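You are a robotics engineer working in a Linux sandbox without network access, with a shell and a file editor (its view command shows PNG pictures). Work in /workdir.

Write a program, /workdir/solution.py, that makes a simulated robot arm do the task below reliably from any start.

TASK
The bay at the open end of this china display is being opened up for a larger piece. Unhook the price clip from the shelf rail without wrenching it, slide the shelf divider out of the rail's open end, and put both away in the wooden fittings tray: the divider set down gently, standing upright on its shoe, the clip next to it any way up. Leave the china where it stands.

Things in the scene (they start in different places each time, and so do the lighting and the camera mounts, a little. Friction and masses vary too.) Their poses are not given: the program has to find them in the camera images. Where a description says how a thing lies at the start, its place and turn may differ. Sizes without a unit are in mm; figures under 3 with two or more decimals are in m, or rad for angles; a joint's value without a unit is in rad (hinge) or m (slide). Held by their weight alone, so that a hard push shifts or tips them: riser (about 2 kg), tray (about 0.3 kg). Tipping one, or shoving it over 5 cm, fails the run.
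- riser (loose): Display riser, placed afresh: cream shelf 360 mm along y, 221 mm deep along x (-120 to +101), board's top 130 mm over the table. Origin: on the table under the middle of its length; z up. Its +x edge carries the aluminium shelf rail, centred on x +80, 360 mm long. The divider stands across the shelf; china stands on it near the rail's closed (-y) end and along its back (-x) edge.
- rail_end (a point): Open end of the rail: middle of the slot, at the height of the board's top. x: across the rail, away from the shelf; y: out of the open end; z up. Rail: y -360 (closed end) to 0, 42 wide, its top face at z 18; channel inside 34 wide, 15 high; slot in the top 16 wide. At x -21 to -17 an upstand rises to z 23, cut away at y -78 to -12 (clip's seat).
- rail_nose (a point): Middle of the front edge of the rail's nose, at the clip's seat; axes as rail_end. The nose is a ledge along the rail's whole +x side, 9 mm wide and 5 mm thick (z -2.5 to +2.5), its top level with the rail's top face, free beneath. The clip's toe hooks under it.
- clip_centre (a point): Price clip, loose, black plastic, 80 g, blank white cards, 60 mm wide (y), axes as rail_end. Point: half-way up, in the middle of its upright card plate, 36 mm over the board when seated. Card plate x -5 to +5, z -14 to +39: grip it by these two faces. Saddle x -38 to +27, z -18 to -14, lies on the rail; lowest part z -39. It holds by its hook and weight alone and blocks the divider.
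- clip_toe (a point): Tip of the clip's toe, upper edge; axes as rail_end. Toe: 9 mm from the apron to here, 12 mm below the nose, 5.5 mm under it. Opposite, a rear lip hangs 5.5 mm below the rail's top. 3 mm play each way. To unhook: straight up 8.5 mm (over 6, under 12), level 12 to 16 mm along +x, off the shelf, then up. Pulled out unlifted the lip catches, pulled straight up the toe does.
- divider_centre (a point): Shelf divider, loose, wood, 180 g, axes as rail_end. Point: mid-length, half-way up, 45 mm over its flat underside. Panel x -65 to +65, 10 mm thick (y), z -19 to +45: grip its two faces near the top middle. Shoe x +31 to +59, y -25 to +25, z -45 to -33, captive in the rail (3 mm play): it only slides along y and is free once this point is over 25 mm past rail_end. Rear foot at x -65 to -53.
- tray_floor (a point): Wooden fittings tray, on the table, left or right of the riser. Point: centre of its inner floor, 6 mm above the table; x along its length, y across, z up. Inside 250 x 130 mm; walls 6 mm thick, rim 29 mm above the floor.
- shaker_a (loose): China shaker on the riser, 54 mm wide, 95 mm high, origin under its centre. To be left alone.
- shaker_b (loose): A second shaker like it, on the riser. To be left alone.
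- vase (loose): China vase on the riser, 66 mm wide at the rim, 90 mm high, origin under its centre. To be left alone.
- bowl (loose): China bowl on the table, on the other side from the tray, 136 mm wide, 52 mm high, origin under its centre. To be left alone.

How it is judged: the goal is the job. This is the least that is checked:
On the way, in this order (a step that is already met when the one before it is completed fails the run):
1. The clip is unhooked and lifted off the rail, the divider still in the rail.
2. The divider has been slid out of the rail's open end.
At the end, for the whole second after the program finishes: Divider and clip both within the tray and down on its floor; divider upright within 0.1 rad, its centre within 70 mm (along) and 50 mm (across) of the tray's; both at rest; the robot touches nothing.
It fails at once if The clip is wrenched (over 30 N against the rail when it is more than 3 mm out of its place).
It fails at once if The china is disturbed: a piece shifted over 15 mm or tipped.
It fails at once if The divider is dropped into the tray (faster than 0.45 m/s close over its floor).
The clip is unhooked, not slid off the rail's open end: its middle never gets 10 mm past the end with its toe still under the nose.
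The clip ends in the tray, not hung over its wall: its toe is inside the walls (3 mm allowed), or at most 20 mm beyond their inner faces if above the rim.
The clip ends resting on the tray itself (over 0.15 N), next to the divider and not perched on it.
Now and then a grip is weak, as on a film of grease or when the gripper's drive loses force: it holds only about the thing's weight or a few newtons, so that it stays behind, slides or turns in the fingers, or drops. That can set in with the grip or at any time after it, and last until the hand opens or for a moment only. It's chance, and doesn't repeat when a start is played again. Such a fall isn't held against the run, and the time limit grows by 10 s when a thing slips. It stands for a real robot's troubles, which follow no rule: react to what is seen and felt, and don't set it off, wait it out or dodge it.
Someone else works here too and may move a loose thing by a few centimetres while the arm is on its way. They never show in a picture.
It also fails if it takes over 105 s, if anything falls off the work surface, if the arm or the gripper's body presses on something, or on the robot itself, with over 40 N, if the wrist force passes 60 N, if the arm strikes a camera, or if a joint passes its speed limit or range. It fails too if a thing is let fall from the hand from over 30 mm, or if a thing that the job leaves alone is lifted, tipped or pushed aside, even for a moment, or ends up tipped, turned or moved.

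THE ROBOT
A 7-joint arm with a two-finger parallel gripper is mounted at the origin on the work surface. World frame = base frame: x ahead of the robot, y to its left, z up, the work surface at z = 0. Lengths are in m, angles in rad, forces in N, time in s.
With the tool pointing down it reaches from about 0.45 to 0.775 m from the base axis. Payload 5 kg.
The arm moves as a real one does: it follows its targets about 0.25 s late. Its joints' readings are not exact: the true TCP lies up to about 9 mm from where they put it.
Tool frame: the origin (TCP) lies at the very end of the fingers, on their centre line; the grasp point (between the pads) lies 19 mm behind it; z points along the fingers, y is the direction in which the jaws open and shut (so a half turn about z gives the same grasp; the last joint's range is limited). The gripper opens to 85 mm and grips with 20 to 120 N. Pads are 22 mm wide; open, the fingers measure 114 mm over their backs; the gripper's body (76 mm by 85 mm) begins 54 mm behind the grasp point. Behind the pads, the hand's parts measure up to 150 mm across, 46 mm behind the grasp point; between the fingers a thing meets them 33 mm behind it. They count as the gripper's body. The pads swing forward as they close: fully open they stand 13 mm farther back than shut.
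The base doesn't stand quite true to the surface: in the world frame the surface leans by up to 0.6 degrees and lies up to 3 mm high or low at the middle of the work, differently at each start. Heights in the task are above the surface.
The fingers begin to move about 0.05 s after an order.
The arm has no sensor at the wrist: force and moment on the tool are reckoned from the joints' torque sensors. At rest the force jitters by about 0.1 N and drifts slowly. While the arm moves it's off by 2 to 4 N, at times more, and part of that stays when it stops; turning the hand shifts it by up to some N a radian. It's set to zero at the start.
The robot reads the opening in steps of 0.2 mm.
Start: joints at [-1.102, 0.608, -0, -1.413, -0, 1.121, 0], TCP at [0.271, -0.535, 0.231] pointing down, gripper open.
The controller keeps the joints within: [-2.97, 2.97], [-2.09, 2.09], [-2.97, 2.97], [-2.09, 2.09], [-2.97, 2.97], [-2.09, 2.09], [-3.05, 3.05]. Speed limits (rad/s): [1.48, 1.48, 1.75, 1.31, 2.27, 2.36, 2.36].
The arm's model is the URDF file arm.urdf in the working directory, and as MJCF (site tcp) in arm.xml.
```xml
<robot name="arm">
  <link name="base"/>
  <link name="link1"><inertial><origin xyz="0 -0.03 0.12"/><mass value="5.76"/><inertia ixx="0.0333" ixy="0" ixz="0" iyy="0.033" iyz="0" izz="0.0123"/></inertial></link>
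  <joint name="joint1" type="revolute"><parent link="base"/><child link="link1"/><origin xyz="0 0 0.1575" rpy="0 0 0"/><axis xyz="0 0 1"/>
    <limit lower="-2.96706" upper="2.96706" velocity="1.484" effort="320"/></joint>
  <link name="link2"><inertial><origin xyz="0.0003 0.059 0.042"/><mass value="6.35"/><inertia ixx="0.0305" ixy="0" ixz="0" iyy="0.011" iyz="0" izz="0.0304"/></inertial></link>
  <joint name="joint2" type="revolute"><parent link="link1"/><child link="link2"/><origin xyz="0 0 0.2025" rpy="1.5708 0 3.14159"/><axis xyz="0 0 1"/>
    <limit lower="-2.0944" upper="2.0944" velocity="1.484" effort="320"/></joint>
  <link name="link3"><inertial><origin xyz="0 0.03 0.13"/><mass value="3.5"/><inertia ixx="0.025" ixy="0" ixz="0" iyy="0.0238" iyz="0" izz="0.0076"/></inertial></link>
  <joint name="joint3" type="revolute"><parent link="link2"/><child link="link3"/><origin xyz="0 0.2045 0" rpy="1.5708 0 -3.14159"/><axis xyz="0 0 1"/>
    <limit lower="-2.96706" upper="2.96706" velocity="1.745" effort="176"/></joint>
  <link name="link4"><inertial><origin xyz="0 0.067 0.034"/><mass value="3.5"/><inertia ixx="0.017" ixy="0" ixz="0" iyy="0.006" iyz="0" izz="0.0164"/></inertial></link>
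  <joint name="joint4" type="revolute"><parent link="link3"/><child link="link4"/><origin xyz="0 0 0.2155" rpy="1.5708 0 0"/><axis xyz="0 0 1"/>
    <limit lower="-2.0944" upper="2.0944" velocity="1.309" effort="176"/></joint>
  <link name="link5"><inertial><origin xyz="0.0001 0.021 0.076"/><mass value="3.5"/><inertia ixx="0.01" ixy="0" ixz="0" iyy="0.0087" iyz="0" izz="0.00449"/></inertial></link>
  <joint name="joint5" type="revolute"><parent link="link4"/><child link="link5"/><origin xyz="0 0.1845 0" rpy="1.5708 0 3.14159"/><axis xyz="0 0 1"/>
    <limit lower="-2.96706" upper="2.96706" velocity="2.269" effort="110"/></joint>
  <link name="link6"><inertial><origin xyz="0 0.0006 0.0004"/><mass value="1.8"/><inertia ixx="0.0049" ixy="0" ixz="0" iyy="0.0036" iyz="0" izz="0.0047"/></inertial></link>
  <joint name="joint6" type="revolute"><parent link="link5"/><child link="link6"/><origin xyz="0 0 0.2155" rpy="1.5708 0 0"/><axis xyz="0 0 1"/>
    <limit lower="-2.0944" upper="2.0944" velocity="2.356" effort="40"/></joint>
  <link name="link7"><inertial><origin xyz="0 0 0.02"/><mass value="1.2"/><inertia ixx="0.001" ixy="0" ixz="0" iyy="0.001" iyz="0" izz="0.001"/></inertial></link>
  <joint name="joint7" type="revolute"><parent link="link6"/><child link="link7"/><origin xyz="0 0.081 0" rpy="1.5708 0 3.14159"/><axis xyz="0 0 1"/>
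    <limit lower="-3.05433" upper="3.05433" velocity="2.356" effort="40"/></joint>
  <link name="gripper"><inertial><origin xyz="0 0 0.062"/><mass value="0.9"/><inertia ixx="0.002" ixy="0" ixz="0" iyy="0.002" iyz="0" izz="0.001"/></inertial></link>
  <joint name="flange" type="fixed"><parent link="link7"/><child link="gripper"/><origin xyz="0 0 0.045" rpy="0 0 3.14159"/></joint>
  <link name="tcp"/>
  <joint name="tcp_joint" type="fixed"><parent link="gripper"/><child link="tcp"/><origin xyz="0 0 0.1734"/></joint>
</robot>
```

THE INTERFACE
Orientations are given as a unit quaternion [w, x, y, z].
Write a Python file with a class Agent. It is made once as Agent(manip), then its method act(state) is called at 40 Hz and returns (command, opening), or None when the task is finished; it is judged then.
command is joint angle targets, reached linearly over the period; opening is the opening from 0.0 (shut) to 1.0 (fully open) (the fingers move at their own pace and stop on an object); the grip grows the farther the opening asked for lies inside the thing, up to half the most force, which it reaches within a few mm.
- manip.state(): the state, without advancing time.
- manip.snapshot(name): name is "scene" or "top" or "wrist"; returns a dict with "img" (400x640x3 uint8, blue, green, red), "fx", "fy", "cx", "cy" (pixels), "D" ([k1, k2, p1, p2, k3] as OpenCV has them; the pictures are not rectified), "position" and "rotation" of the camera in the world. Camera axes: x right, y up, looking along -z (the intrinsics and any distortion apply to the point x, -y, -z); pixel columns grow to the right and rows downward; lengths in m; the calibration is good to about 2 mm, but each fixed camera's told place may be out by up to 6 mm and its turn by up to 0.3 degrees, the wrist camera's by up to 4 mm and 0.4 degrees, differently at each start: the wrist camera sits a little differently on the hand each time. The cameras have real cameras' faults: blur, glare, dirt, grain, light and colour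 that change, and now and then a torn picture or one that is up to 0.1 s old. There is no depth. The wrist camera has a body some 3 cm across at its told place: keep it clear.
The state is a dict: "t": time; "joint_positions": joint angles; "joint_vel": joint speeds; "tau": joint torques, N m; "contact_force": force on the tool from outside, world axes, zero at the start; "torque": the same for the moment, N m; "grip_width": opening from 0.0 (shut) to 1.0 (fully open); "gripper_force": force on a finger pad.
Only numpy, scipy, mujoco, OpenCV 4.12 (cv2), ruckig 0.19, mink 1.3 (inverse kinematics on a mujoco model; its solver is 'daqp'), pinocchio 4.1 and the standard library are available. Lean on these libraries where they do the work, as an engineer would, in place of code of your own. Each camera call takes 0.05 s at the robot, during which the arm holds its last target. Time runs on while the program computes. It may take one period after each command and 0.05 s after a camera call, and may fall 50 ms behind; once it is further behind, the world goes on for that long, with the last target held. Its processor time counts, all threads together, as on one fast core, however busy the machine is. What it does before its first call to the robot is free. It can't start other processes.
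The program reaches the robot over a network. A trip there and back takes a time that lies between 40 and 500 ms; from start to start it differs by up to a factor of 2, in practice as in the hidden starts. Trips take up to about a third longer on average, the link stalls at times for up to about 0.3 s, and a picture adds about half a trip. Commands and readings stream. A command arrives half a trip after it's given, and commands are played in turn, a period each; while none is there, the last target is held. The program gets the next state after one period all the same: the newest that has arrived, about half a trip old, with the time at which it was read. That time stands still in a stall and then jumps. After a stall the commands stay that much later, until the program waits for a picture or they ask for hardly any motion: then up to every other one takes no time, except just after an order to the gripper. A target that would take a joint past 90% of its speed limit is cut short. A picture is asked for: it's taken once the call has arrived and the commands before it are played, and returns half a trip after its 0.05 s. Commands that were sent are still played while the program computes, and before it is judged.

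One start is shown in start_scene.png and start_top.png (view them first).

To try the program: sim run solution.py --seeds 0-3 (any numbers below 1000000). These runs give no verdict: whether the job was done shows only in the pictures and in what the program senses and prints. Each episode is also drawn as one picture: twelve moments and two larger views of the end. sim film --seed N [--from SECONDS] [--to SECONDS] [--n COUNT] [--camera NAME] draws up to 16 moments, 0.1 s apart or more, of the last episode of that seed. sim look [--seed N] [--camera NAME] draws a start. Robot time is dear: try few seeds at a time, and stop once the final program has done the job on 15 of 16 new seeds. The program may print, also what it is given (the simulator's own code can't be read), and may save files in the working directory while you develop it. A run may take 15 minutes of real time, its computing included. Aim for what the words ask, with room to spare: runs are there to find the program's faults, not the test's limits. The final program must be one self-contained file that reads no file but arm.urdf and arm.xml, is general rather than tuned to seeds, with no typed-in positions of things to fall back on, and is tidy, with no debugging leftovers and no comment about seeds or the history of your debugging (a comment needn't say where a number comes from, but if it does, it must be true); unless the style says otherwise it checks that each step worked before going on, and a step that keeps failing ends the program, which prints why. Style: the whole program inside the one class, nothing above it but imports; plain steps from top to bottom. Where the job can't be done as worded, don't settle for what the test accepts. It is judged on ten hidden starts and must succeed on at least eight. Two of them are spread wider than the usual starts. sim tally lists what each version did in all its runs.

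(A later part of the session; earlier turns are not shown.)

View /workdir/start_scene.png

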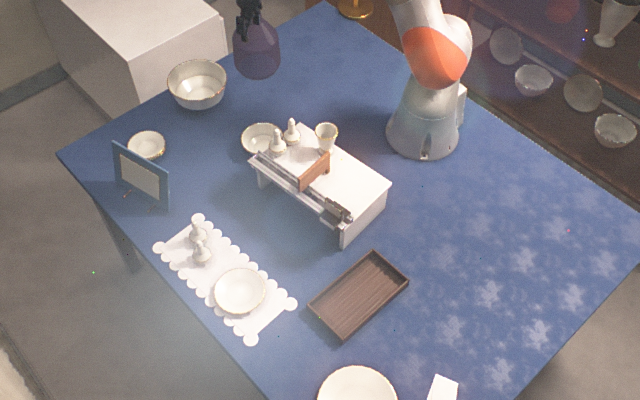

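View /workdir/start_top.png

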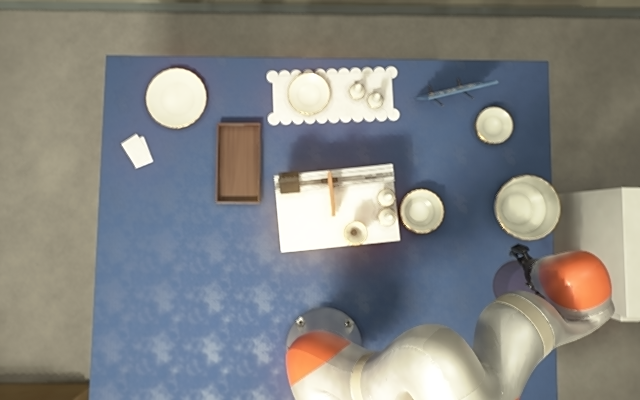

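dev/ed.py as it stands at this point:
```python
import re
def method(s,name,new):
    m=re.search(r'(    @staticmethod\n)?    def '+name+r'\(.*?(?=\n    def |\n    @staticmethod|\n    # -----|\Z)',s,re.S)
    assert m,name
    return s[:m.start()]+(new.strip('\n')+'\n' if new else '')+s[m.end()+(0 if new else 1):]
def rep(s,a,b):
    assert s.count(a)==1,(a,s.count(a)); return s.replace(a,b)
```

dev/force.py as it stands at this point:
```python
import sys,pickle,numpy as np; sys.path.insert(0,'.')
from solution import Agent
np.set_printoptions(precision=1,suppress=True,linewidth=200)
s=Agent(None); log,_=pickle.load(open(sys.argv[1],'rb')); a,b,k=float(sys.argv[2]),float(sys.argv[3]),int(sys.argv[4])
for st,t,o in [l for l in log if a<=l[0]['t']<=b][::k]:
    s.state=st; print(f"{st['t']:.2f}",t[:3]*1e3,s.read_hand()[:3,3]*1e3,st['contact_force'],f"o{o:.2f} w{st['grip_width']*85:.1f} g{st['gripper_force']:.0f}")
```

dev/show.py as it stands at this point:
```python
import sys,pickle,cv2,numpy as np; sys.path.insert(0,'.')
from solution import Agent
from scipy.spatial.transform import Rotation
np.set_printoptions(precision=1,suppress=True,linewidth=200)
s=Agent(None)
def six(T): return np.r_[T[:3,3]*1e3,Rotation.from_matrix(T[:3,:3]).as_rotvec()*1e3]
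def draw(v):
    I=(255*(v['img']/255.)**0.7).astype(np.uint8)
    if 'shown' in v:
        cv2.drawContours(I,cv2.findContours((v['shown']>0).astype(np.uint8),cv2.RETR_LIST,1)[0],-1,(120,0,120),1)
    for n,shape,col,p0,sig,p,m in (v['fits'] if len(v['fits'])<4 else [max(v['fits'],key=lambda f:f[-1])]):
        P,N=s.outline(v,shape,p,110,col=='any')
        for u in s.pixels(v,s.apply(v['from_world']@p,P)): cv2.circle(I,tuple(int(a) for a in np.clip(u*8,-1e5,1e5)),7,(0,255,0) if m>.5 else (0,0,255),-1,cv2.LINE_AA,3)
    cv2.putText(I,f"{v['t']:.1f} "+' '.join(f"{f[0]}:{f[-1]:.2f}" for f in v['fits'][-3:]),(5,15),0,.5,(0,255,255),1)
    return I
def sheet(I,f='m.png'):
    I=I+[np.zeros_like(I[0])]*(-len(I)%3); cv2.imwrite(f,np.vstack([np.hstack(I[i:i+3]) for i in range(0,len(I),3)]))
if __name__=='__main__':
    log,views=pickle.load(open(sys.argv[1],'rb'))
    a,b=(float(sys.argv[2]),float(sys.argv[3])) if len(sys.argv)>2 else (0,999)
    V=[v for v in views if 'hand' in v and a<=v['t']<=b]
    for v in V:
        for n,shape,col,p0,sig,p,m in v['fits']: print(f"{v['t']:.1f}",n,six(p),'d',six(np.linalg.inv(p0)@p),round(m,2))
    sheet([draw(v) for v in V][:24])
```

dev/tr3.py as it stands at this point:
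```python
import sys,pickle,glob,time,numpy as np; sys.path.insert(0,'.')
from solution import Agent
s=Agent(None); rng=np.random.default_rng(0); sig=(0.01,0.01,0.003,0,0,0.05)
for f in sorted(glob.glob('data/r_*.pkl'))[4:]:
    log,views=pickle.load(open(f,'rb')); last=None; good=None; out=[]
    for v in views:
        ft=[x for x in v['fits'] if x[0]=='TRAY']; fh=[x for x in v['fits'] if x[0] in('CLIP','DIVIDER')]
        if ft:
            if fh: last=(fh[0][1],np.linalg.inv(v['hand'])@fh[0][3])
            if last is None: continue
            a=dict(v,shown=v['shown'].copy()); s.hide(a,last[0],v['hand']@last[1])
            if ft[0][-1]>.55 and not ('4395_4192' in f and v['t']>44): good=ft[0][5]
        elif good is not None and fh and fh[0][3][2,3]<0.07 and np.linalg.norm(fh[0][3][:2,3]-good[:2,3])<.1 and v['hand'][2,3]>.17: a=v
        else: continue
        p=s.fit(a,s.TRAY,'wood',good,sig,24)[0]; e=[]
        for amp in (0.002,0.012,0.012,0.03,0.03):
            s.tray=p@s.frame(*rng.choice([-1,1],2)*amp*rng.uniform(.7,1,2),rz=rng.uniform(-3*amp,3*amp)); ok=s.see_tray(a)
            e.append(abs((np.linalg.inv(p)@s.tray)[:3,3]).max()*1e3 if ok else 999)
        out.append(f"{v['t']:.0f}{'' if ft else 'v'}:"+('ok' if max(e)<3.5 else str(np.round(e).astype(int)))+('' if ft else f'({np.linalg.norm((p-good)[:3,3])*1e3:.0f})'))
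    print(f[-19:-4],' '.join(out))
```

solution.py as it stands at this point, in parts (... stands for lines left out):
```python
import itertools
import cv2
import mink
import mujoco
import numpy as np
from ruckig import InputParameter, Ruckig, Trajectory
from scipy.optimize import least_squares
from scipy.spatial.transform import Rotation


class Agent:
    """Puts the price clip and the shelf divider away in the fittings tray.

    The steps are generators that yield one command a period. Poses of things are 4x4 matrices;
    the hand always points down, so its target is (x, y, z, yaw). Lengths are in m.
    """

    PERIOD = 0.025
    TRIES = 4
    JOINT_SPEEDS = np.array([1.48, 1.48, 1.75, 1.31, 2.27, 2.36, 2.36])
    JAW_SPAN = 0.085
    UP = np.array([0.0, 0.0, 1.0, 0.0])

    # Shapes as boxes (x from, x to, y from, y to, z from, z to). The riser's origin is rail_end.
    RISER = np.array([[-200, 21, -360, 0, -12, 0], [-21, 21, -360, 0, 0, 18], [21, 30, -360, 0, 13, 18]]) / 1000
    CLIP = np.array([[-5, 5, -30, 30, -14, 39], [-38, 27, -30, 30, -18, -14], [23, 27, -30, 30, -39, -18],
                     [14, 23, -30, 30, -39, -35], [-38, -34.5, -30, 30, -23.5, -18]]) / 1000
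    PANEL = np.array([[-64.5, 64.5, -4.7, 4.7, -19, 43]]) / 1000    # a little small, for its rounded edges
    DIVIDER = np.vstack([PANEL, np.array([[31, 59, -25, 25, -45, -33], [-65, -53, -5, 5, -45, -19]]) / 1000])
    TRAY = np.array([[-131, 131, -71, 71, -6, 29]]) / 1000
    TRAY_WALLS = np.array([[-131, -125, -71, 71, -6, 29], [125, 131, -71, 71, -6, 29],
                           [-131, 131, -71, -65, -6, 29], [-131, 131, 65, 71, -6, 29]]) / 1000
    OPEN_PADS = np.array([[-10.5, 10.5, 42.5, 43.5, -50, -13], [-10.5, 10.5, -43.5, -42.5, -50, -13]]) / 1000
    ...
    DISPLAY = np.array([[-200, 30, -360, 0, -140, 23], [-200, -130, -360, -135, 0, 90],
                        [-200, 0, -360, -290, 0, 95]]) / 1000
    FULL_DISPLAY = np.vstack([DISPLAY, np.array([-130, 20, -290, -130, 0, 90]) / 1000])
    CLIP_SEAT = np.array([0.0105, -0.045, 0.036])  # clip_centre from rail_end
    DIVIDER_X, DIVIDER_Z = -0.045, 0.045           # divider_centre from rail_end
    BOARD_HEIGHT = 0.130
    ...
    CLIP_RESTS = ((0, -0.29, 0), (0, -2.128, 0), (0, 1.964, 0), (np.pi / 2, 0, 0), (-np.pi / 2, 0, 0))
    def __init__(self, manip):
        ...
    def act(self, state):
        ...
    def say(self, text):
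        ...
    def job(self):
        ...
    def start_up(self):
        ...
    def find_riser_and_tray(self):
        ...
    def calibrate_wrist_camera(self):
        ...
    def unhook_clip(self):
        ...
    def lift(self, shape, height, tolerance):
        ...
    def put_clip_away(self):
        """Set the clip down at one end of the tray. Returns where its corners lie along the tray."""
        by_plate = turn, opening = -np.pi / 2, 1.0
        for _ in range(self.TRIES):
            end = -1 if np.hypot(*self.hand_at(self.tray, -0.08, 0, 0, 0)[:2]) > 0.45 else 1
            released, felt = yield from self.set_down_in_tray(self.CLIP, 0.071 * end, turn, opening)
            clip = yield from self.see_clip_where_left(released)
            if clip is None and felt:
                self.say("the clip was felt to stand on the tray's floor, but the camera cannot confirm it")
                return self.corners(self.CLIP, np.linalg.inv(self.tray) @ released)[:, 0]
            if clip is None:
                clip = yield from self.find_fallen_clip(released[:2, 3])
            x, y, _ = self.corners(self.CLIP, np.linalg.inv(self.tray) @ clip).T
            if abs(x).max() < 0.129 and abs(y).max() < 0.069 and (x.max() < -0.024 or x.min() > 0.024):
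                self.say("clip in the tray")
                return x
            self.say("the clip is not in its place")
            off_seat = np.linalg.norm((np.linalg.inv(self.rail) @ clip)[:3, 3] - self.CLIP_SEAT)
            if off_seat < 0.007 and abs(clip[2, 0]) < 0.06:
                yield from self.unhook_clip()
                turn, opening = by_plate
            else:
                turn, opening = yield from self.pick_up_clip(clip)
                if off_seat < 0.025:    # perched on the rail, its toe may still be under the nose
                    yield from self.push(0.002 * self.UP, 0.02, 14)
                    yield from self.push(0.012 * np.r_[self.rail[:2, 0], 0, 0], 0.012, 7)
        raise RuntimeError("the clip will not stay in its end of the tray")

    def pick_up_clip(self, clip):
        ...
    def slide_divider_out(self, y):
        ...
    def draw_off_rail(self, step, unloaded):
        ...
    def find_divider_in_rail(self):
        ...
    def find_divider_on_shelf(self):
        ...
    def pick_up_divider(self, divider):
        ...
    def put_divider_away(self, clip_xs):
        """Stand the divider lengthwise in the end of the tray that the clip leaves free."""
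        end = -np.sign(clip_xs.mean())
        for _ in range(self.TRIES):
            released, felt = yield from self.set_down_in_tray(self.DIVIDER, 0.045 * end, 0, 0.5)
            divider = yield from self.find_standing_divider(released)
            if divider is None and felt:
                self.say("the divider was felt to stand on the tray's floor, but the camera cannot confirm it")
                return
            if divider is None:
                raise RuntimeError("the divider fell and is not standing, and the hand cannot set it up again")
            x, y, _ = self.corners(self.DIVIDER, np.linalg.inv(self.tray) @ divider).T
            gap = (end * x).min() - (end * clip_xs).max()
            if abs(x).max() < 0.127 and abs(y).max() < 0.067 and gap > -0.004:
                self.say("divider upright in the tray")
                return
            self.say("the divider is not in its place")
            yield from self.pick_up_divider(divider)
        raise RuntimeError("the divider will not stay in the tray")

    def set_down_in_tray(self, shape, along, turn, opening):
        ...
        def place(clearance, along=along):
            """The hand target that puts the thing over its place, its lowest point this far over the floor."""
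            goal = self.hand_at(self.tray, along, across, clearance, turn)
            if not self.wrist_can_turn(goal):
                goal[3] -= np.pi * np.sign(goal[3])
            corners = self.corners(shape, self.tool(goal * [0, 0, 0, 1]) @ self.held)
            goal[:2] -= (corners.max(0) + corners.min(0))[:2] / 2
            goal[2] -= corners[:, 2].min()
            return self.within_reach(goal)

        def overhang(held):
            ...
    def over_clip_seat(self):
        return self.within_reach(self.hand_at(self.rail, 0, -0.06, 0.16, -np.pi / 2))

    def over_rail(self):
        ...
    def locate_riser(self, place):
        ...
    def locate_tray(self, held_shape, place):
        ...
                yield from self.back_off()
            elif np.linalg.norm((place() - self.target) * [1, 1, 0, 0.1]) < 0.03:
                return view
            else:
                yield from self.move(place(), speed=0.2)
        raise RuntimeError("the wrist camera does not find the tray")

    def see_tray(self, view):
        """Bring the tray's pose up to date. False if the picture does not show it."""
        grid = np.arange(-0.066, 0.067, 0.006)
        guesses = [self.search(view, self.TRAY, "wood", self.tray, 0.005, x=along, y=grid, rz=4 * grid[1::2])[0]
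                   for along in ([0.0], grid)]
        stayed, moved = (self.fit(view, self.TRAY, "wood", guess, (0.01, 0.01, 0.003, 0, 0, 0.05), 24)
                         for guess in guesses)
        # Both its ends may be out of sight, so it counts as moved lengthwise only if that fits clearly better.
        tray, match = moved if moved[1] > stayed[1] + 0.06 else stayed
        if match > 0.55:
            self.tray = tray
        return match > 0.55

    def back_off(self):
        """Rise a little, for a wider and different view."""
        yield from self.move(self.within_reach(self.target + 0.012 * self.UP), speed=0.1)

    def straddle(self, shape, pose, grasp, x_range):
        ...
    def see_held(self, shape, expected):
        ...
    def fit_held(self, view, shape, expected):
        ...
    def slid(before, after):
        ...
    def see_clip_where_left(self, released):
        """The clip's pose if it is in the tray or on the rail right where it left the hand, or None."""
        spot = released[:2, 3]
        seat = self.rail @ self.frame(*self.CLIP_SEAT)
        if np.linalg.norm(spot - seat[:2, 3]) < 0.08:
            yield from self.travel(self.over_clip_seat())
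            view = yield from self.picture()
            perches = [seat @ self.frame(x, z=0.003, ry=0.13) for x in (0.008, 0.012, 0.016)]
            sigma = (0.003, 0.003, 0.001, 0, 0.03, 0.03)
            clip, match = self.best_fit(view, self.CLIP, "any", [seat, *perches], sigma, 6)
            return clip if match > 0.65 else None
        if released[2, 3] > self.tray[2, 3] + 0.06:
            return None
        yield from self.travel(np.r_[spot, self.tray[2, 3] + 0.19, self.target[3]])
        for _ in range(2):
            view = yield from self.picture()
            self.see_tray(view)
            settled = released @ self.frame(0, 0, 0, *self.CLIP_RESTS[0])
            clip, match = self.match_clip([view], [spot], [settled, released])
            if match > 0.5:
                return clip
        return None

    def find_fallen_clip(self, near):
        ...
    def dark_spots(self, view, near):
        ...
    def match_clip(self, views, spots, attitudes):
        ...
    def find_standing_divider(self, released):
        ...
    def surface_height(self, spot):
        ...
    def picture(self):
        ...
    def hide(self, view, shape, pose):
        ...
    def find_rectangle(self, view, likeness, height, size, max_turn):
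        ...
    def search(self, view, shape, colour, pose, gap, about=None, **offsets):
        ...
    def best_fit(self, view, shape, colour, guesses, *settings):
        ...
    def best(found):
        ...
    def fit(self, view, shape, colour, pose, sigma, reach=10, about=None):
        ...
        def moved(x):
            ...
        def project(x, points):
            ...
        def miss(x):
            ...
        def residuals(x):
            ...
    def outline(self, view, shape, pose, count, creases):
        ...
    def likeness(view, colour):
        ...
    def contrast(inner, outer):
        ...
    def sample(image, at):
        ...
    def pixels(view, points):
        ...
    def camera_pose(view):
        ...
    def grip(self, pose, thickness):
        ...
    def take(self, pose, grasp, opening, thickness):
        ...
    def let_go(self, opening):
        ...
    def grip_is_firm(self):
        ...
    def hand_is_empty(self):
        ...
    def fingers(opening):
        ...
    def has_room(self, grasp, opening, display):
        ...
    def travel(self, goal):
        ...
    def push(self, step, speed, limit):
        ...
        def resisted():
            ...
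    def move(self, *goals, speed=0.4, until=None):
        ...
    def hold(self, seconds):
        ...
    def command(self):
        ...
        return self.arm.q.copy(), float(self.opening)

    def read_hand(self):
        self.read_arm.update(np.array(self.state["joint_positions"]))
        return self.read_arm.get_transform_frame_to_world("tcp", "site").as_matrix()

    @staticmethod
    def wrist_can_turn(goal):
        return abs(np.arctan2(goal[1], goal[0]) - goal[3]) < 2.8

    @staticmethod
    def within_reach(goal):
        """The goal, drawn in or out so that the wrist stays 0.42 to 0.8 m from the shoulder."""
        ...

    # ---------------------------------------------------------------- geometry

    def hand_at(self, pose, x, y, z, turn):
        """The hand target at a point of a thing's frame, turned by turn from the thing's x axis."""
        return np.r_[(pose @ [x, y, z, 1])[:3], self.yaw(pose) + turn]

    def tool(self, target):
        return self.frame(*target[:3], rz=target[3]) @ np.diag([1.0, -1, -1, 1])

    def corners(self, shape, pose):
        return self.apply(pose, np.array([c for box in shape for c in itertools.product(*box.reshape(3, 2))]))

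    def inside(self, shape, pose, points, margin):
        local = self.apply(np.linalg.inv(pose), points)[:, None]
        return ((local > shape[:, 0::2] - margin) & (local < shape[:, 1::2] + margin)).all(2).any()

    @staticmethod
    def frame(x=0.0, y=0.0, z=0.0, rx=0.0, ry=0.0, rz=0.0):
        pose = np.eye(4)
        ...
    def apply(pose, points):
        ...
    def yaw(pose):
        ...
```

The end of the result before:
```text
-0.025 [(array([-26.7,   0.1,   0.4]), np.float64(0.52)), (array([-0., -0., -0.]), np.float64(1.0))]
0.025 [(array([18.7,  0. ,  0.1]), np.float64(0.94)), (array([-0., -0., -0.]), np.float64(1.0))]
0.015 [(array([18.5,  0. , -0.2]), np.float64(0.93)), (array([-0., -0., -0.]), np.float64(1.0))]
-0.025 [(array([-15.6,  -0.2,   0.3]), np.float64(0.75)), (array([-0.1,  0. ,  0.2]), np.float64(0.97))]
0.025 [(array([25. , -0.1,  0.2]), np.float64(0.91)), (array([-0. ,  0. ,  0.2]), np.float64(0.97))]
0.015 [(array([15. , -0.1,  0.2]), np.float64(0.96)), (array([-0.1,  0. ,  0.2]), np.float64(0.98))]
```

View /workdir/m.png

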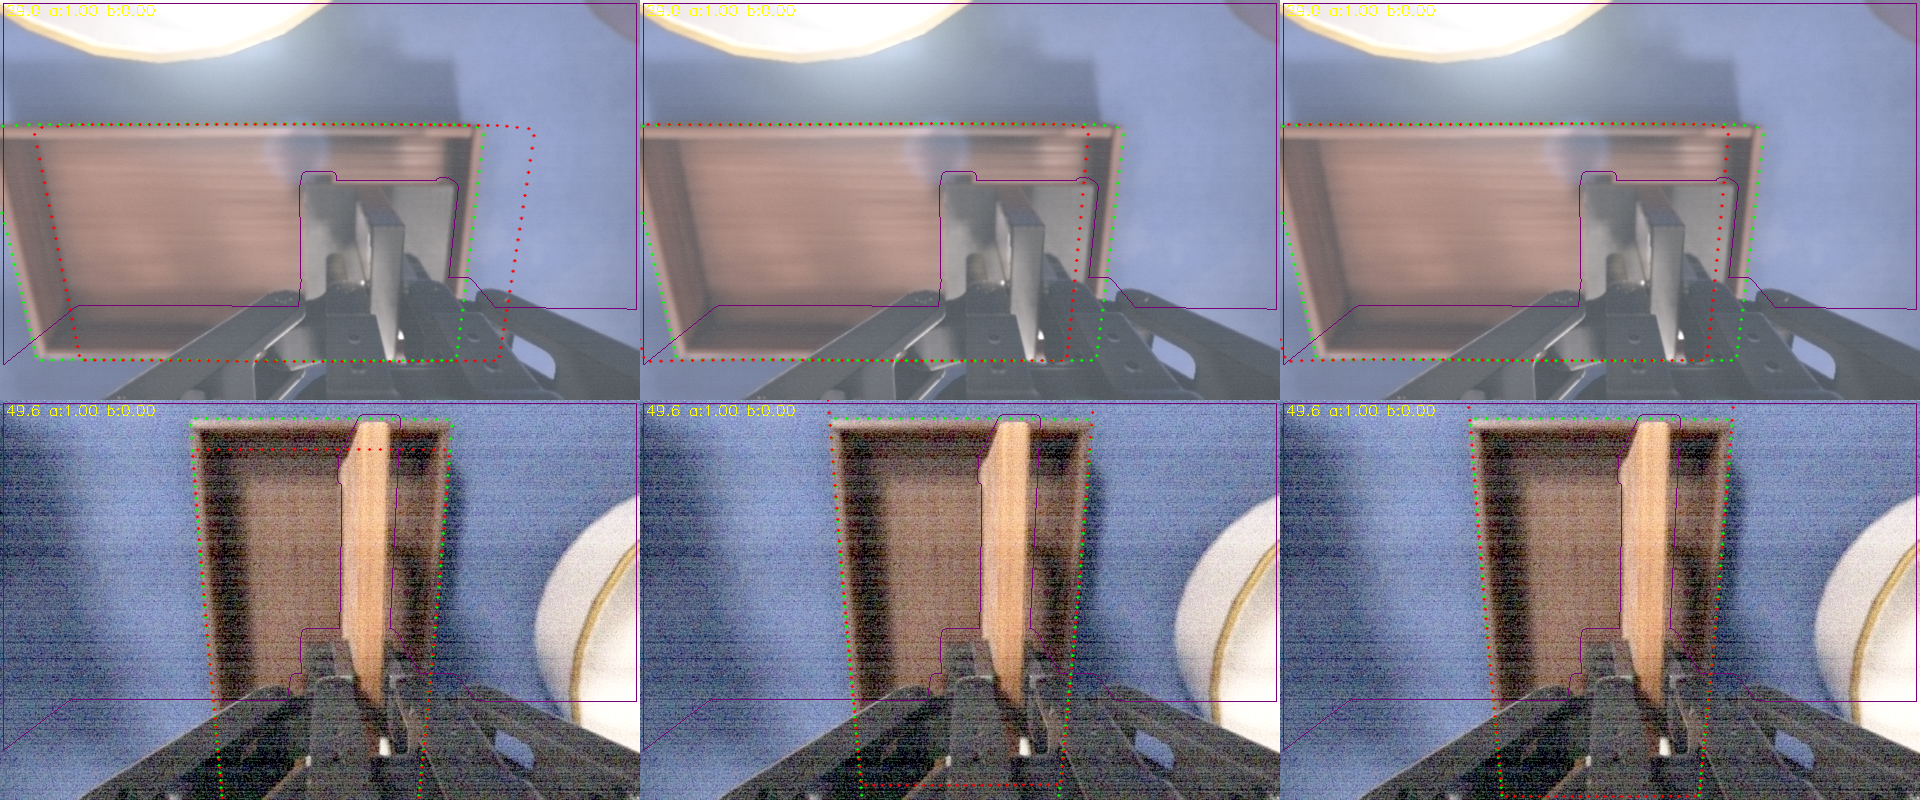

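```bash
cd /workdir; python3 - <<'E'
s=open('dev/tr3.py').read()
a=s.index("        for amp in (0.002"); 
s=s[:a]+'''        g=np.arange(-0.066, 0.067, 0.006)
        for dx in (0,-.015,.015,-.03,.03):
            p0=p@s.frame(dx+rng.uniform(-.002,.002),rng.uniform(-.02,.02),rz=rng.uniform(-.05,.05))
            (q0,s0),(q1,s1)=[s.search(a,s.TRAY,'wood',p0,0.005,x=al,y=g,rz=4*g[1::2]) for al in([0.],g)]
            e0,e1=(abs((np.linalg.inv(p)@s.fit(a,s.TRAY,'wood',q,sig,24)[0])[0,3])*1e3 for q in (q0,q1))
            if e1<4 and e0>5: need.append(s1-s0)
            if e1>e0+4: false.append(s1-s0)
print('true gains',np.sort(need)[:25].round(3),len(need)); print('false gains',np.sort(false).round(3))
'''
s=s.replace("for f in sorted","need=[];false=[]\nfor f in sorted")
open('dev/tr5.py','w').write(s)
E
python3 dev/tr5.py
```

```text
true gains [0.01  0.022 0.026 0.088 0.101 0.114 0.123 0.132 0.134 0.135 0.135 0.136
 0.139 0.14  0.141 0.142 0.145 0.147 0.148 0.149 0.149 0.15  0.152 0.154
 0.154] 278
false gains [0.    0.001 0.002 0.004 0.007 0.008 0.009 0.012 0.012 0.012 0.016 0.033]
```

```bash
cd /workdir; python3 - <<'E'
import sys; sys.path.insert(0,'dev')
from ed import *
s=open('solution.py').read()
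s=method(s,'see_tray','''
    def see_tray(self, view):
        """Bring the tray's pose up to date. False if the picture does not show it."""
        grid = np.arange(-0.066, 0.067, 0.006)
        stayed, moved = (self.search(view, self.TRAY, "wood", self.tray, 0.005, x=along, y=grid, rz=4 * grid[1::2])
                         for along in ([0.0], grid))
        # Both its ends may be out of sight, so it counts as moved lengthwise only if that scores clearly better.
        tray, _ = moved if moved[1] > stayed[1] + 0.055 else stayed
        tray, match = self.fit(view, self.TRAY, "wood", tray, (0.01, 0.01, 0.003, 0, 0, 0.05), 24)
        if match > 0.55:
            self.tray = tray
        return match > 0.55
''')
open('solution.py','w').write(s)
E
python3 dev/tr3.py | grep '\['; cat solution.py dev/shim.py > dev/run.py; sim run dev/run.py --seeds 202,508 | tee o.txt; sim tally | tail -2
```

```text
1799220464_3858 29:[ 1  9 12 27 27] 31:[ 2  6  9 29 27] 38v:ok(7) 53:ok 55:ok 62v:ok(1)
1799220489_4051 34:[ 0  0  0 27 26] 36:[ 2 11 10 27 25] 43v:ok(2) 60:ok 62:ok 70v:ok(1)
1799224395_4192 18:ok 20:ok 27v:ok(1) 43:ok 45:[ 2 10 11 26 27] 47:[ 2 11 10 31 22] 48:ok 54v:ok(4)
seed 202: ran (55.41 s, 3.96 s of it while the program computed)
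  peaks (forces smoothed over 0.04 s; joint_speed as a share of its limit): {'wrist_N': 20.3, 'joint_speed': 0.75}
  printed:
     15.2 clip unhooked   [ -0.1 0.8]
     27.8 clip in the tray   [ rel z2.3 g7 Fmax19]
     40.9 divider out of the rail   [ 0.5]
     53.2 divider upright in the tray   [ rel z1.7 g7 Fmax22]
     53.2 done   []
    file data/r_1799225226_4192.pkl trip 0.13
seed 508: ran (58.03 s, 4.49 s of it while the program computed)
  peaks (forces smoothed over 0.04 s; joint_speed as a share of its limit): {'wrist_N': 21.38, 'joint_speed': 0.62}; upsets: ['tray was moved 34 mm at 19.0 s']
  printed:
     15.1 clip unhooked   [ 0.5 0.5]
     29.0 clip in the tray   [ rel z1.6 g7 Fmax23]
     43.0 divider out of the rail   [ 0.1]
     56.1 divider upright in the tray   [ rel z10.8 g7 Fmax8]
     56.1 done   []
    file data/r_1799225242_4067.pkl trip 0.09
seed 202 drawn, picture: /workdir/pics/film_46_202.png
seed 508 drawn, picture: /workdir/pics/film_46_508.png
2 run
version 19, dev/run.py: 2 runs, on seeds 202,508; peak wrist force 21 N, highest fall 2 mm, largest shift of a thing to be left alone 0 mm
The program as it stands hasn't run.
```

```bash
cd /workdir; f=data/r_1799225242_4067.pkl; python3 dev/force.py $f 50.5 55.5 6;  python3 dev/show.py $f 16 60 | grep -v "RISER\|PANEL"
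```

View /workdir/m.png

View /workdir/pics/film_46_508.png

```text
50.77 [ 327.9 -260.8   90.6] [ 327.9 -260.8   90.7] [ 0.8  1.3 -0.4] o0.00 w9.4 g58
50.92 [ 328.5 -260.5   86.1] [ 327.9 -260.8   90.7] [ 1.   0.9 -0.3] o0.00 w9.4 g58
51.08 [ 328.7 -260.4   84.3] [ 328.  -260.7   90.1] [0.3 1.2 0. ] o0.00 w9.4 g58
51.23 [ 328.7 -260.4   84.3] [ 328.3 -260.6   87.3] [ 0.1  0.7 -0.3] o0.00 w9.4 g58
51.38 [ 328.7 -260.4   84.3] [ 328.5 -260.4   85.3] [-0.4  1.  -0.1] o0.00 w9.4 g58
51.52 [ 328.7 -260.4   83.3] [ 328.6 -260.4   84.6] [-0.5  0.6  0.2] o0.00 w9.4 g58
51.67 [ 328.8 -260.5   78.2] [ 328.7 -260.4   84.3] [-0.6  0.8  0.5] o0.00 w9.4 g58
51.83 [ 328.9 -260.6   72.9] [ 328.7 -260.4   83. ] [-0.   0.4  0.6] o0.00 w9.4 g58
51.98 [ 329.  -260.7   67.7] [ 328.8 -260.5   79.3] [-1.4  0.6 -0.9] o0.00 w9.4 g58
52.12 [ 329.1 -260.8   62.4] [ 328.8 -260.5   74.6] [-1.1  2.4 -0.4] o0.00 w9.4 g59
52.27 [ 329.2 -260.8   59.3] [ 328.9 -260.5   69.4] [-0.4  2.  -0.5] o0.00 w9.4 g59
52.42 [ 329.2 -260.8   59.3] [ 329.  -260.6   64.3] [0.4 2.3 1.1] o0.00 w9.4 g59
52.58 [ 329.2 -260.8   59.3] [ 329.  -260.7   61. ] [0.4 1.6 0.7] o0.00 w9.4 g59
52.73 [ 329.2 -260.8   59.2] [ 329.1 -260.7   59.8] [1.1 0.8 1.2] o0.12 w9.4 g59
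52.88 [ 329.2 -260.8   58.5] [ 329.1 -260.7   59.4] [1.3 0.9 0.4] o0.12 w9.5 g36
53.02 [ 329.2 -260.8   57.8] [ 329.1 -260.7   59.1] [1.1 1.  1.3] o0.12 w9.9 g7
53.17 [ 329.1 -260.7   59.1] [ 329.1 -260.7   58.7] [-0.2  0.8  5.4] o0.12 w9.9 g8
53.33 [ 329.1 -260.7   59.1] [ 329.  -260.8   58.1] [-1.3  0.9  7.1] o0.12 w9.9 g8
53.48 [ 329.1 -260.7   59.1] [ 329.  -260.7   58.5] [1.4 0.7 1.4] o0.12 w9.9 g7
53.62 [ 329.1 -260.7   59.1] [ 329.1 -260.6   58.8] [1.9 0.5 0.3] o0.12 w9.9 g7
53.77 [ 329.1 -260.7   59.1] [ 329.1 -260.7   59. ] [1.5 0.6 0.4] o0.22 w9.9 g7
53.92 [ 329.1 -260.7   59.1] [ 329.1 -260.7   59. ] [ 1.3 -0.5  2.4] o0.34 w17.0 g0
54.08 [ 329.1 -260.7   59.1] [ 329.1 -260.7   59.1] [ 1.1 -0.4  2.2] o0.46 w27.3 g0
54.23 [ 329.1 -260.7   59.1] [ 329.1 -260.7   59.1] [ 1.2 -0.4  2.1] o0.50 w37.6 g0
54.38 [ 329.1 -260.7   59.1] [ 329.1 -260.7   59.1] [ 1.3 -0.2  2.2] o0.50 w42.5 g0
54.52 [ 329.1 -260.7   62.4] [ 329.1 -260.7   59.1] [ 1.5 -0.1  2.2] o0.50 w42.5 g0
54.67 [ 329.1 -260.7   83.7] [ 329.1 -260.7   59.2] [ 1.4 -0.2  1.5] o0.50 w42.5 g0
54.83 [ 329.1 -260.7  123.5] [ 329.1 -260.6   63.4] [ 1.2 -1.  -0.8] o0.50 w42.5 g0
54.98 [ 329.1 -260.7  164.6] [ 329.2 -260.8   80.8] [ 1.   0.6 -3.2] o0.50 w42.5 g0
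55.12 [ 326.8 -260.7  188.5] [ 329.8 -261.2  113. ] [ 0.8  1.5 -2.8] o0.50 w42.5 g0
55.27 [ 314.5 -260.8  193.3] [ 330.  -261.6  149.4] [0.6 1.5 0.6] o0.50 w42.5 g0
55.42 [ 306.3 -260.9  193.3] [ 326.9 -261.4  175.8] [0.5 2.3 0. ] o0.50 w42.5 g0
19.7 TRAY [ 347.6 -218.1   -1.8    0.     0.    72.1] d [ -1.2  -0.2  -7.8   0.    0.  -37.1] 0.94
19.7 CLIP [ 450.5 -225.7  144.7   -4.3   -0.2  111.8] d [-0.3 -1.  -0.5 -4.3 -0.   2.5] 0.84
19.7 CLIP [ 450.5 -225.7  144.6   -4.7   -0.2  111.8] d [-0.3 -1.   3.4 -4.8 -0.   2.6] 0.85
19.7 CLIP [ 450.5 -225.8  144.9   -3.8   -0.2  114.3] d [-0.  -0.1  0.2  0.5 -0.   2.6] 0.86
21.7 TRAY [ 347.6 -218.    -1.7    0.     0.    68.4] d [-0.1  0.   0.1  0.   0.  -3.6] 0.99
21.7 CLIP [ 425.9 -232.    82.6   13.4    0.5   73.7] d [ 0.5 -1.5  3.3 13.4  0.   1.6] 0.88
21.7 CLIP [ 425.9 -232.    82.5   12.8    0.5   73.6] d [ 0.5 -1.5  7.2 12.8  0.   1.5] 0.88
21.7 CLIP [ 426.4 -232.5   84.2   16.7    0.6   72.7] d [ 0.4 -0.5  1.5  3.2 -0.  -0.9] 0.86
29.2 TRAY [ 347.7 -217.1   -2.1    0.     0.    73.3] d [ 0.2  0.9 -0.4  0.   0.   4.9] 1.0
29.2 CLIP [ 414.9 -233.    32.1   11.8 -289.8   80.6] d [ 1.9 -2.4  0.3  3.6 -0.  12.1] 0.85
29.2 CLIP [ 418.6 -233.8   35.8   -0.     0.    91.2] d [ 1.6  0.8 -1.1 -0.  -0.  22.7] 0.47
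47.8 TRAY [ 346.9 -219.3   -1.3    0.     0.    76.5] d [-1.   3.9  0.8  0.   0.   3.2] 0.98
47.8 DIVIDER [ 393.5 -235.3  142.7   -0.1    3.9   72. ] d [-0.6 -0.2 -0.3 -0.   3.8 -1.3] 0.72
47.8 DIVIDER [ 395.7 -235.   140.9    1.9  -49.1   73.6] d [ 0.4 -0.1  1.9  0.   0.8  0.3] 0.66
47.8 DIVIDER [ 393.5 -235.3  142.1    0.1    1.1   70.9] d [-0.1 -0.1 -0.6  0.  -2.8 -1. ] 0.64
50.2 TRAY [ 346.8 -218.6   -1.7    0.     0.    73. ] d [  0.    0.7  -0.4   0.    0.  -51.5] 1.0
50.2 DIVIDER [ 324.6 -261.1   85.9    0.4   -7.5   76.4] d [-0.3 -0.1  0.  -0.  -7.6 -0.2] 0.83
50.2 DIVIDER [ 324.6 -261.1   85.8    0.4   -7.6   76.2] d [-0.3 -0.1  2.  -0.  -7.7 -0.3] 0.8
50.2 DIVIDER [ 324.5 -261.1   85.6    0.4   -9.    76.5] d [-0.1 -0.  -0.2  0.  -1.5  0.2] 0.83
56.3 TRAY [ 347.6 -218.2   -0.5    0.     0.    73.1] d [0.8 0.3 1.3 0.  0.  0.1] 0.99
56.3 DIVIDER [ 319.5 -260.7   52.3    0.     0.    91.6] d [ 1.4  0.6  9.   0.   0.  18.5] 0.76
```

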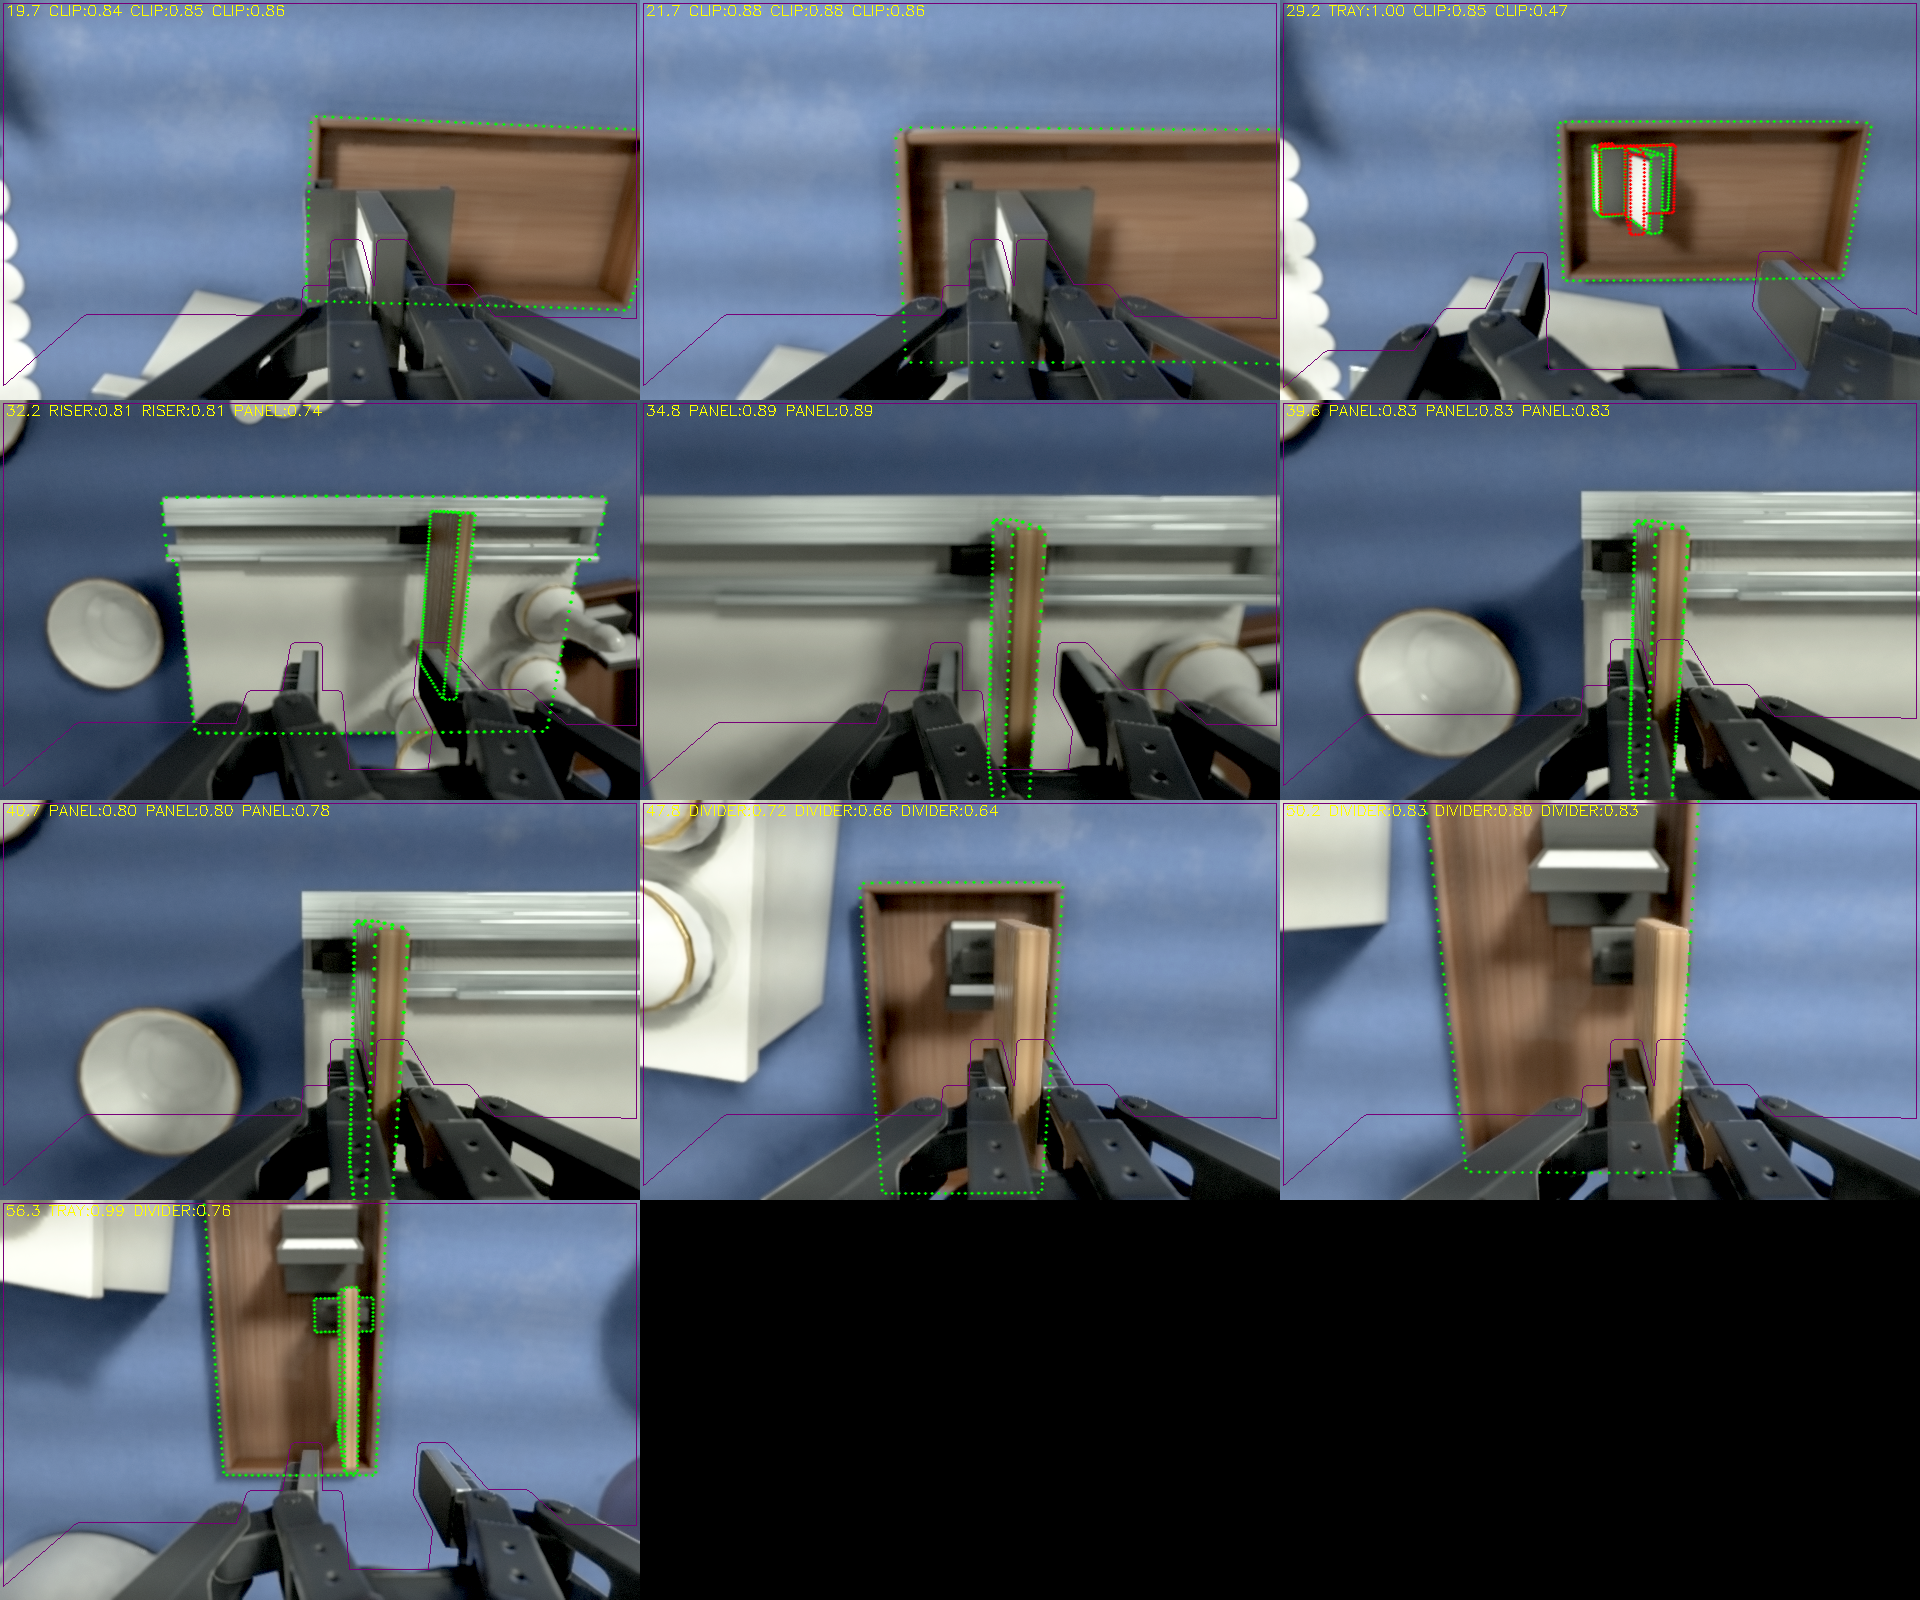

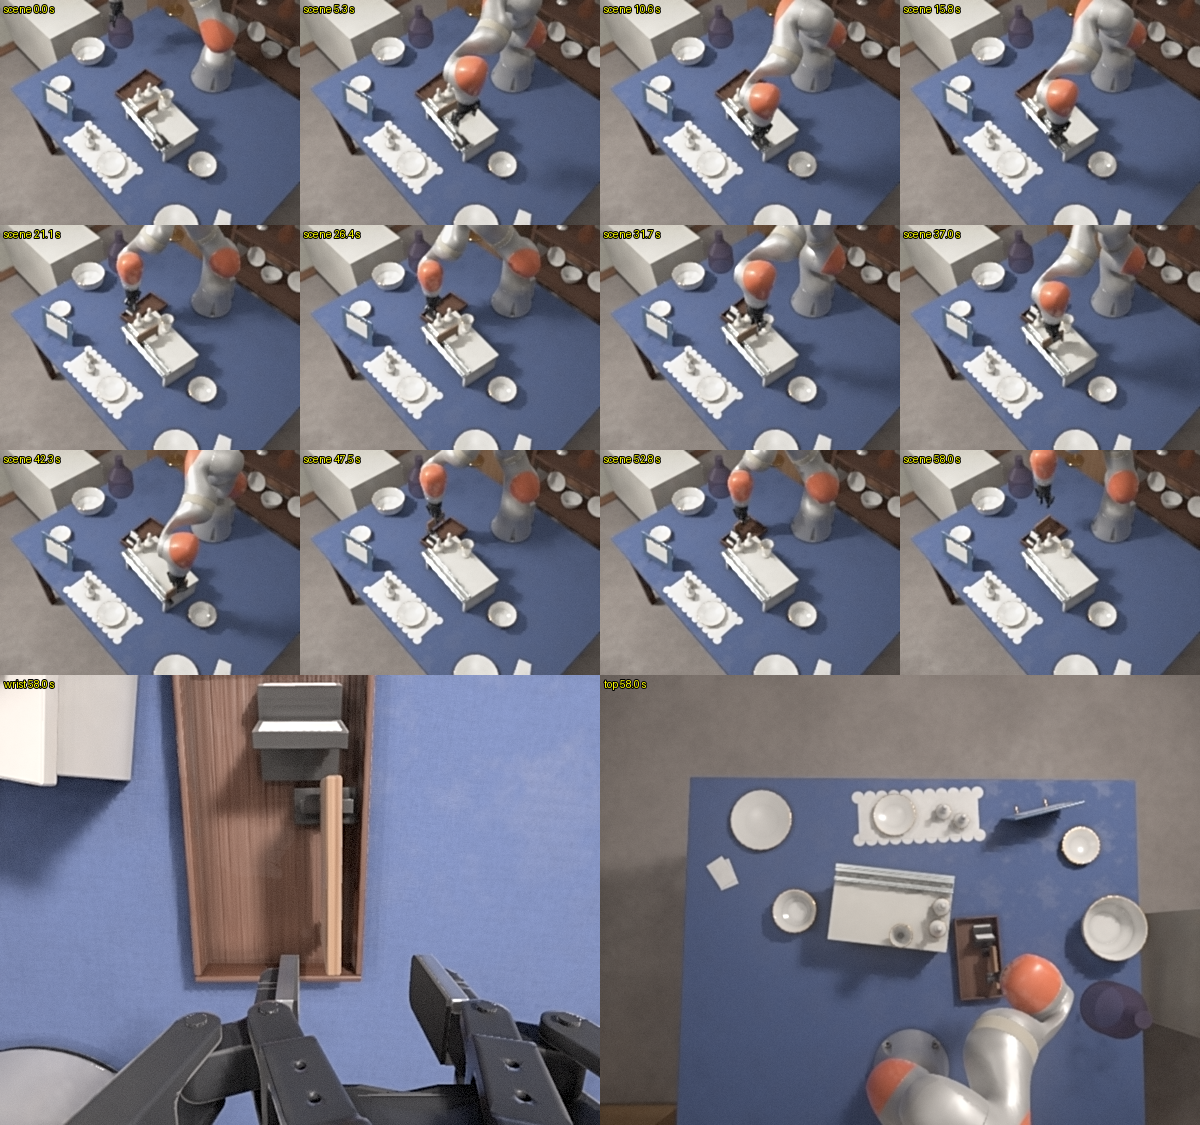

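```bash
cd /workdir; cp solution.py dev/v19.py; python3 - <<'E'
import sys; sys.path.insert(0,'dev')
from ed import *
s=open('solution.py').read()
s=method(s,'within_reach','''
    def within_reach(self, goal):
        """The goal, drawn in or out to where the arm can take the hand."""
        radius = np.hypot(*goal[:2])
        allowed = np.clip(radius, self.radius_at(goal[2], 0.42) - 0.1, self.radius_at(goal[2], 0.8))
        return np.r_[goal[:2] * allowed / radius, goal[2:]]

    def radius_at(self, height, stretch):
        """How far from the base's axis the hand points straight down when the wrist is stretch from the shoulder."""
        rise = height + self.HAND_LENGTH - self.SHOULDER_HEIGHT
        return np.sqrt(max(stretch ** 2 - rise ** 2, 0.1))
''')
s=method(s,'tool','''
    def tool(self, target):
        """The hand's pose at a target. Nearer to the base than the elbow can fold, it leans in."""
        radius = np.hypot(*target[:2])
        lean = np.arcsin(np.clip((self.radius_at(target[2], 0.42) - radius) / self.HAND_LENGTH, 0, 0.4))
        leaning = self.frame(*target[:3], -lean * target[1] / radius, lean * target[0] / radius)
        return leaning @ self.frame(rz=target[3]) @ np.diag([1.0, -1, -1, 1])
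''')
s=rep(s,"    JAW_SPAN = 0.085\n","    JAW_SPAN = 0.085\n    HAND_LENGTH, SHOULDER_HEIGHT = 0.299, 0.360     # TCP to wrist, base to shoulder\n")
s=rep(s,"the hand always points down, so its target","the hand points down, so its target")
s=rep(s,'''            goal = self.hand_at(self.tray, along, across, clearance, turn)
            if not self.wrist_can_turn(goal):
                goal[3] -= np.pi * np.sign(goal[3])
            corners = self.corners(shape, self.tool(goal * [0, 0, 0, 1]) @ self.held)
            goal[:2] -= (corners.max(0) + corners.min(0))[:2] / 2
            goal[2] -= corners[:, 2].min()
''','''            spot = self.hand_at(self.tray, along, across, clearance, turn)
            goal = spot.copy()
            if not self.wrist_can_turn(goal):
                goal[3] -= np.pi * np.sign(goal[3])
            for _ in range(3):      # the hand's lean depends on where it is
                corners = self.corners(shape, self.tool(goal) @ self.held)
                goal[:2] += spot[:2] - (corners.max(0) + corners.min(0))[:2] / 2
                goal[2] += spot[2] - corners[:, 2].min()
''')
s=rep(s,'''            end = -1 if np.hypot(*self.hand_at(self.tray, -0.08, 0, 0, 0)[:2]) > 0.45 else 1
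''','')
s=rep(s,"self.CLIP, 0.071 * end, turn","self.CLIP, -0.071, turn")
s=rep(s,"Set the clip down at one end of the tray.","Set the clip down in the tray's near end.")
s=rep(s,"(x.max() < -0.024 or x.min() > 0.024)","(x.max() < -0.027 or x.min() > 0.027)")
s=rep(s,"gap > -0.004","gap > 0.002")
s=rep(s,"settled = released @ self.frame(0, 0, 0, *self.CLIP_RESTS[0])","settled = self.frame(*spot, rz=self.yaw(released)) @ self.frame(0, 0, 0, *self.CLIP_RESTS[0])")
open('solution.py','w').write(s)
E
grep -n "self.tool(\|within_reach\|@staticmethod" solution.py | head -60; grep -n -B2 -A8 "def wrist_can_turn" solution.py
python3 - <<'E'
import numpy as np, mink
from solution import Agent
s=Agent(None); s.arm.update(np.array([-0.6,0.6,0,-1.6,0,1.0,0]))
for z in (0.05,0.2):
  for r in (0.5,0.43,0.41,0.38,0.35,0.32):
    s.target=np.array([r*.82,-r*.57,z,-1.5])
    for _ in range(30): q,_o=s.command()
    T=s.arm.get_transform_frame_to_world('tcp','site').as_matrix(); print(z,r,q.round(2),abs(T-s.tool(s.target)).max().round(4))
E
```

```text
160:                above_seat = (self.tool(self.target) @ self.held)[2, 3] - clip[2, 3]
249:            y = (np.linalg.inv(self.rail) @ self.tool(self.target))[1, 3]
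338:                corners = self.corners(shape, self.tool(goal) @ self.held)
341:            return self.within_reach(goal)
376:        return self.within_reach(self.hand_at(self.rail, 0, -0.06, 0.16, -np.pi / 2))
379:        return self.within_reach(self.hand_at(self.rail, self.DIVIDER_X, -0.15, 0.175, 0))
426:        yield from self.move(self.within_reach(self.target + 0.012 * self.UP), speed=0.1)
472:    @staticmethod
504:        ahead = self.tool(self.target)[:2, 0]
654:    @staticmethod
736:    @staticmethod
746:    @staticmethod
751:    @staticmethod
755:    @staticmethod
764:    @staticmethod
777:        self.held = np.linalg.inv(self.tool(self.target)) @ pose
817:    @staticmethod
830:        points = self.apply(self.tool(grasp), points)
831:        return (self.wrist_can_turn(grasp) and np.allclose(self.within_reach(grasp), grasp)
849:        return (yield from self.move(*map(self.within_reach, way), until=lost))
903:        self.tcp_task.set_target(mink.SE3.from_matrix(self.tool(self.target)))
913:    @staticmethod
917:    def within_reach(self, goal):
948:    @staticmethod
955:    @staticmethod
959:    @staticmethod
912-
913-    @staticmethod
914:    def wrist_can_turn(goal):
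915-        return abs(np.arctan2(goal[1], goal[0]) - goal[3]) < 2.8
916-
917-    def within_reach(self, goal):
918-        """The goal, drawn in or out to where the arm can take the hand."""
919-        radius = np.hypot(*goal[:2])
920-        allowed = np.clip(radius, self.radius_at(goal[2], 0.42) - 0.1, self.radius_at(goal[2], 0.8))
921-        return np.r_[goal[:2] * allowed / radius, goal[2:]]
922-
0.05 0.5 [-0.61  0.71 -0.   -1.83 -0.    0.6   0.89] 0.0
0.05 0.43 [-0.61  0.62  0.   -2.04 -0.    0.49  0.89] 0.0
0.05 0.41 [-0.61  0.6   0.   -2.07 -0.    0.51  0.89] 0.0
0.05 0.38 [-0.61  0.61  0.   -2.07 -0.    0.6   0.89] 0.0
0.05 0.35 [-0.61  0.62 -0.   -2.07 -0.    0.69  0.89] 0.0
0.05 0.32 [-0.61  0.65  0.   -2.06 -0.    0.77  0.89] 0.0
0.2 0.5 [-0.61  0.44  0.   -1.77 -0.    0.93  0.89] 0.0
0.2 0.43 [-0.61  0.31  0.   -1.98 -0.    0.86  0.89] 0.0
0.2 0.41 [-0.61  0.27  0.   -2.03 -0.    0.84  0.89] 0.0
0.2 0.38 [-0.61  0.24 -0.   -2.07 -0.    0.89  0.89] 0.0
0.2 0.35 [-0.61  0.25  0.   -2.07 -0.    0.98  0.89] 0.0
0.2 0.32 [-0.61  0.26  0.   -2.08 -0.    1.07  0.89] 0.0
```

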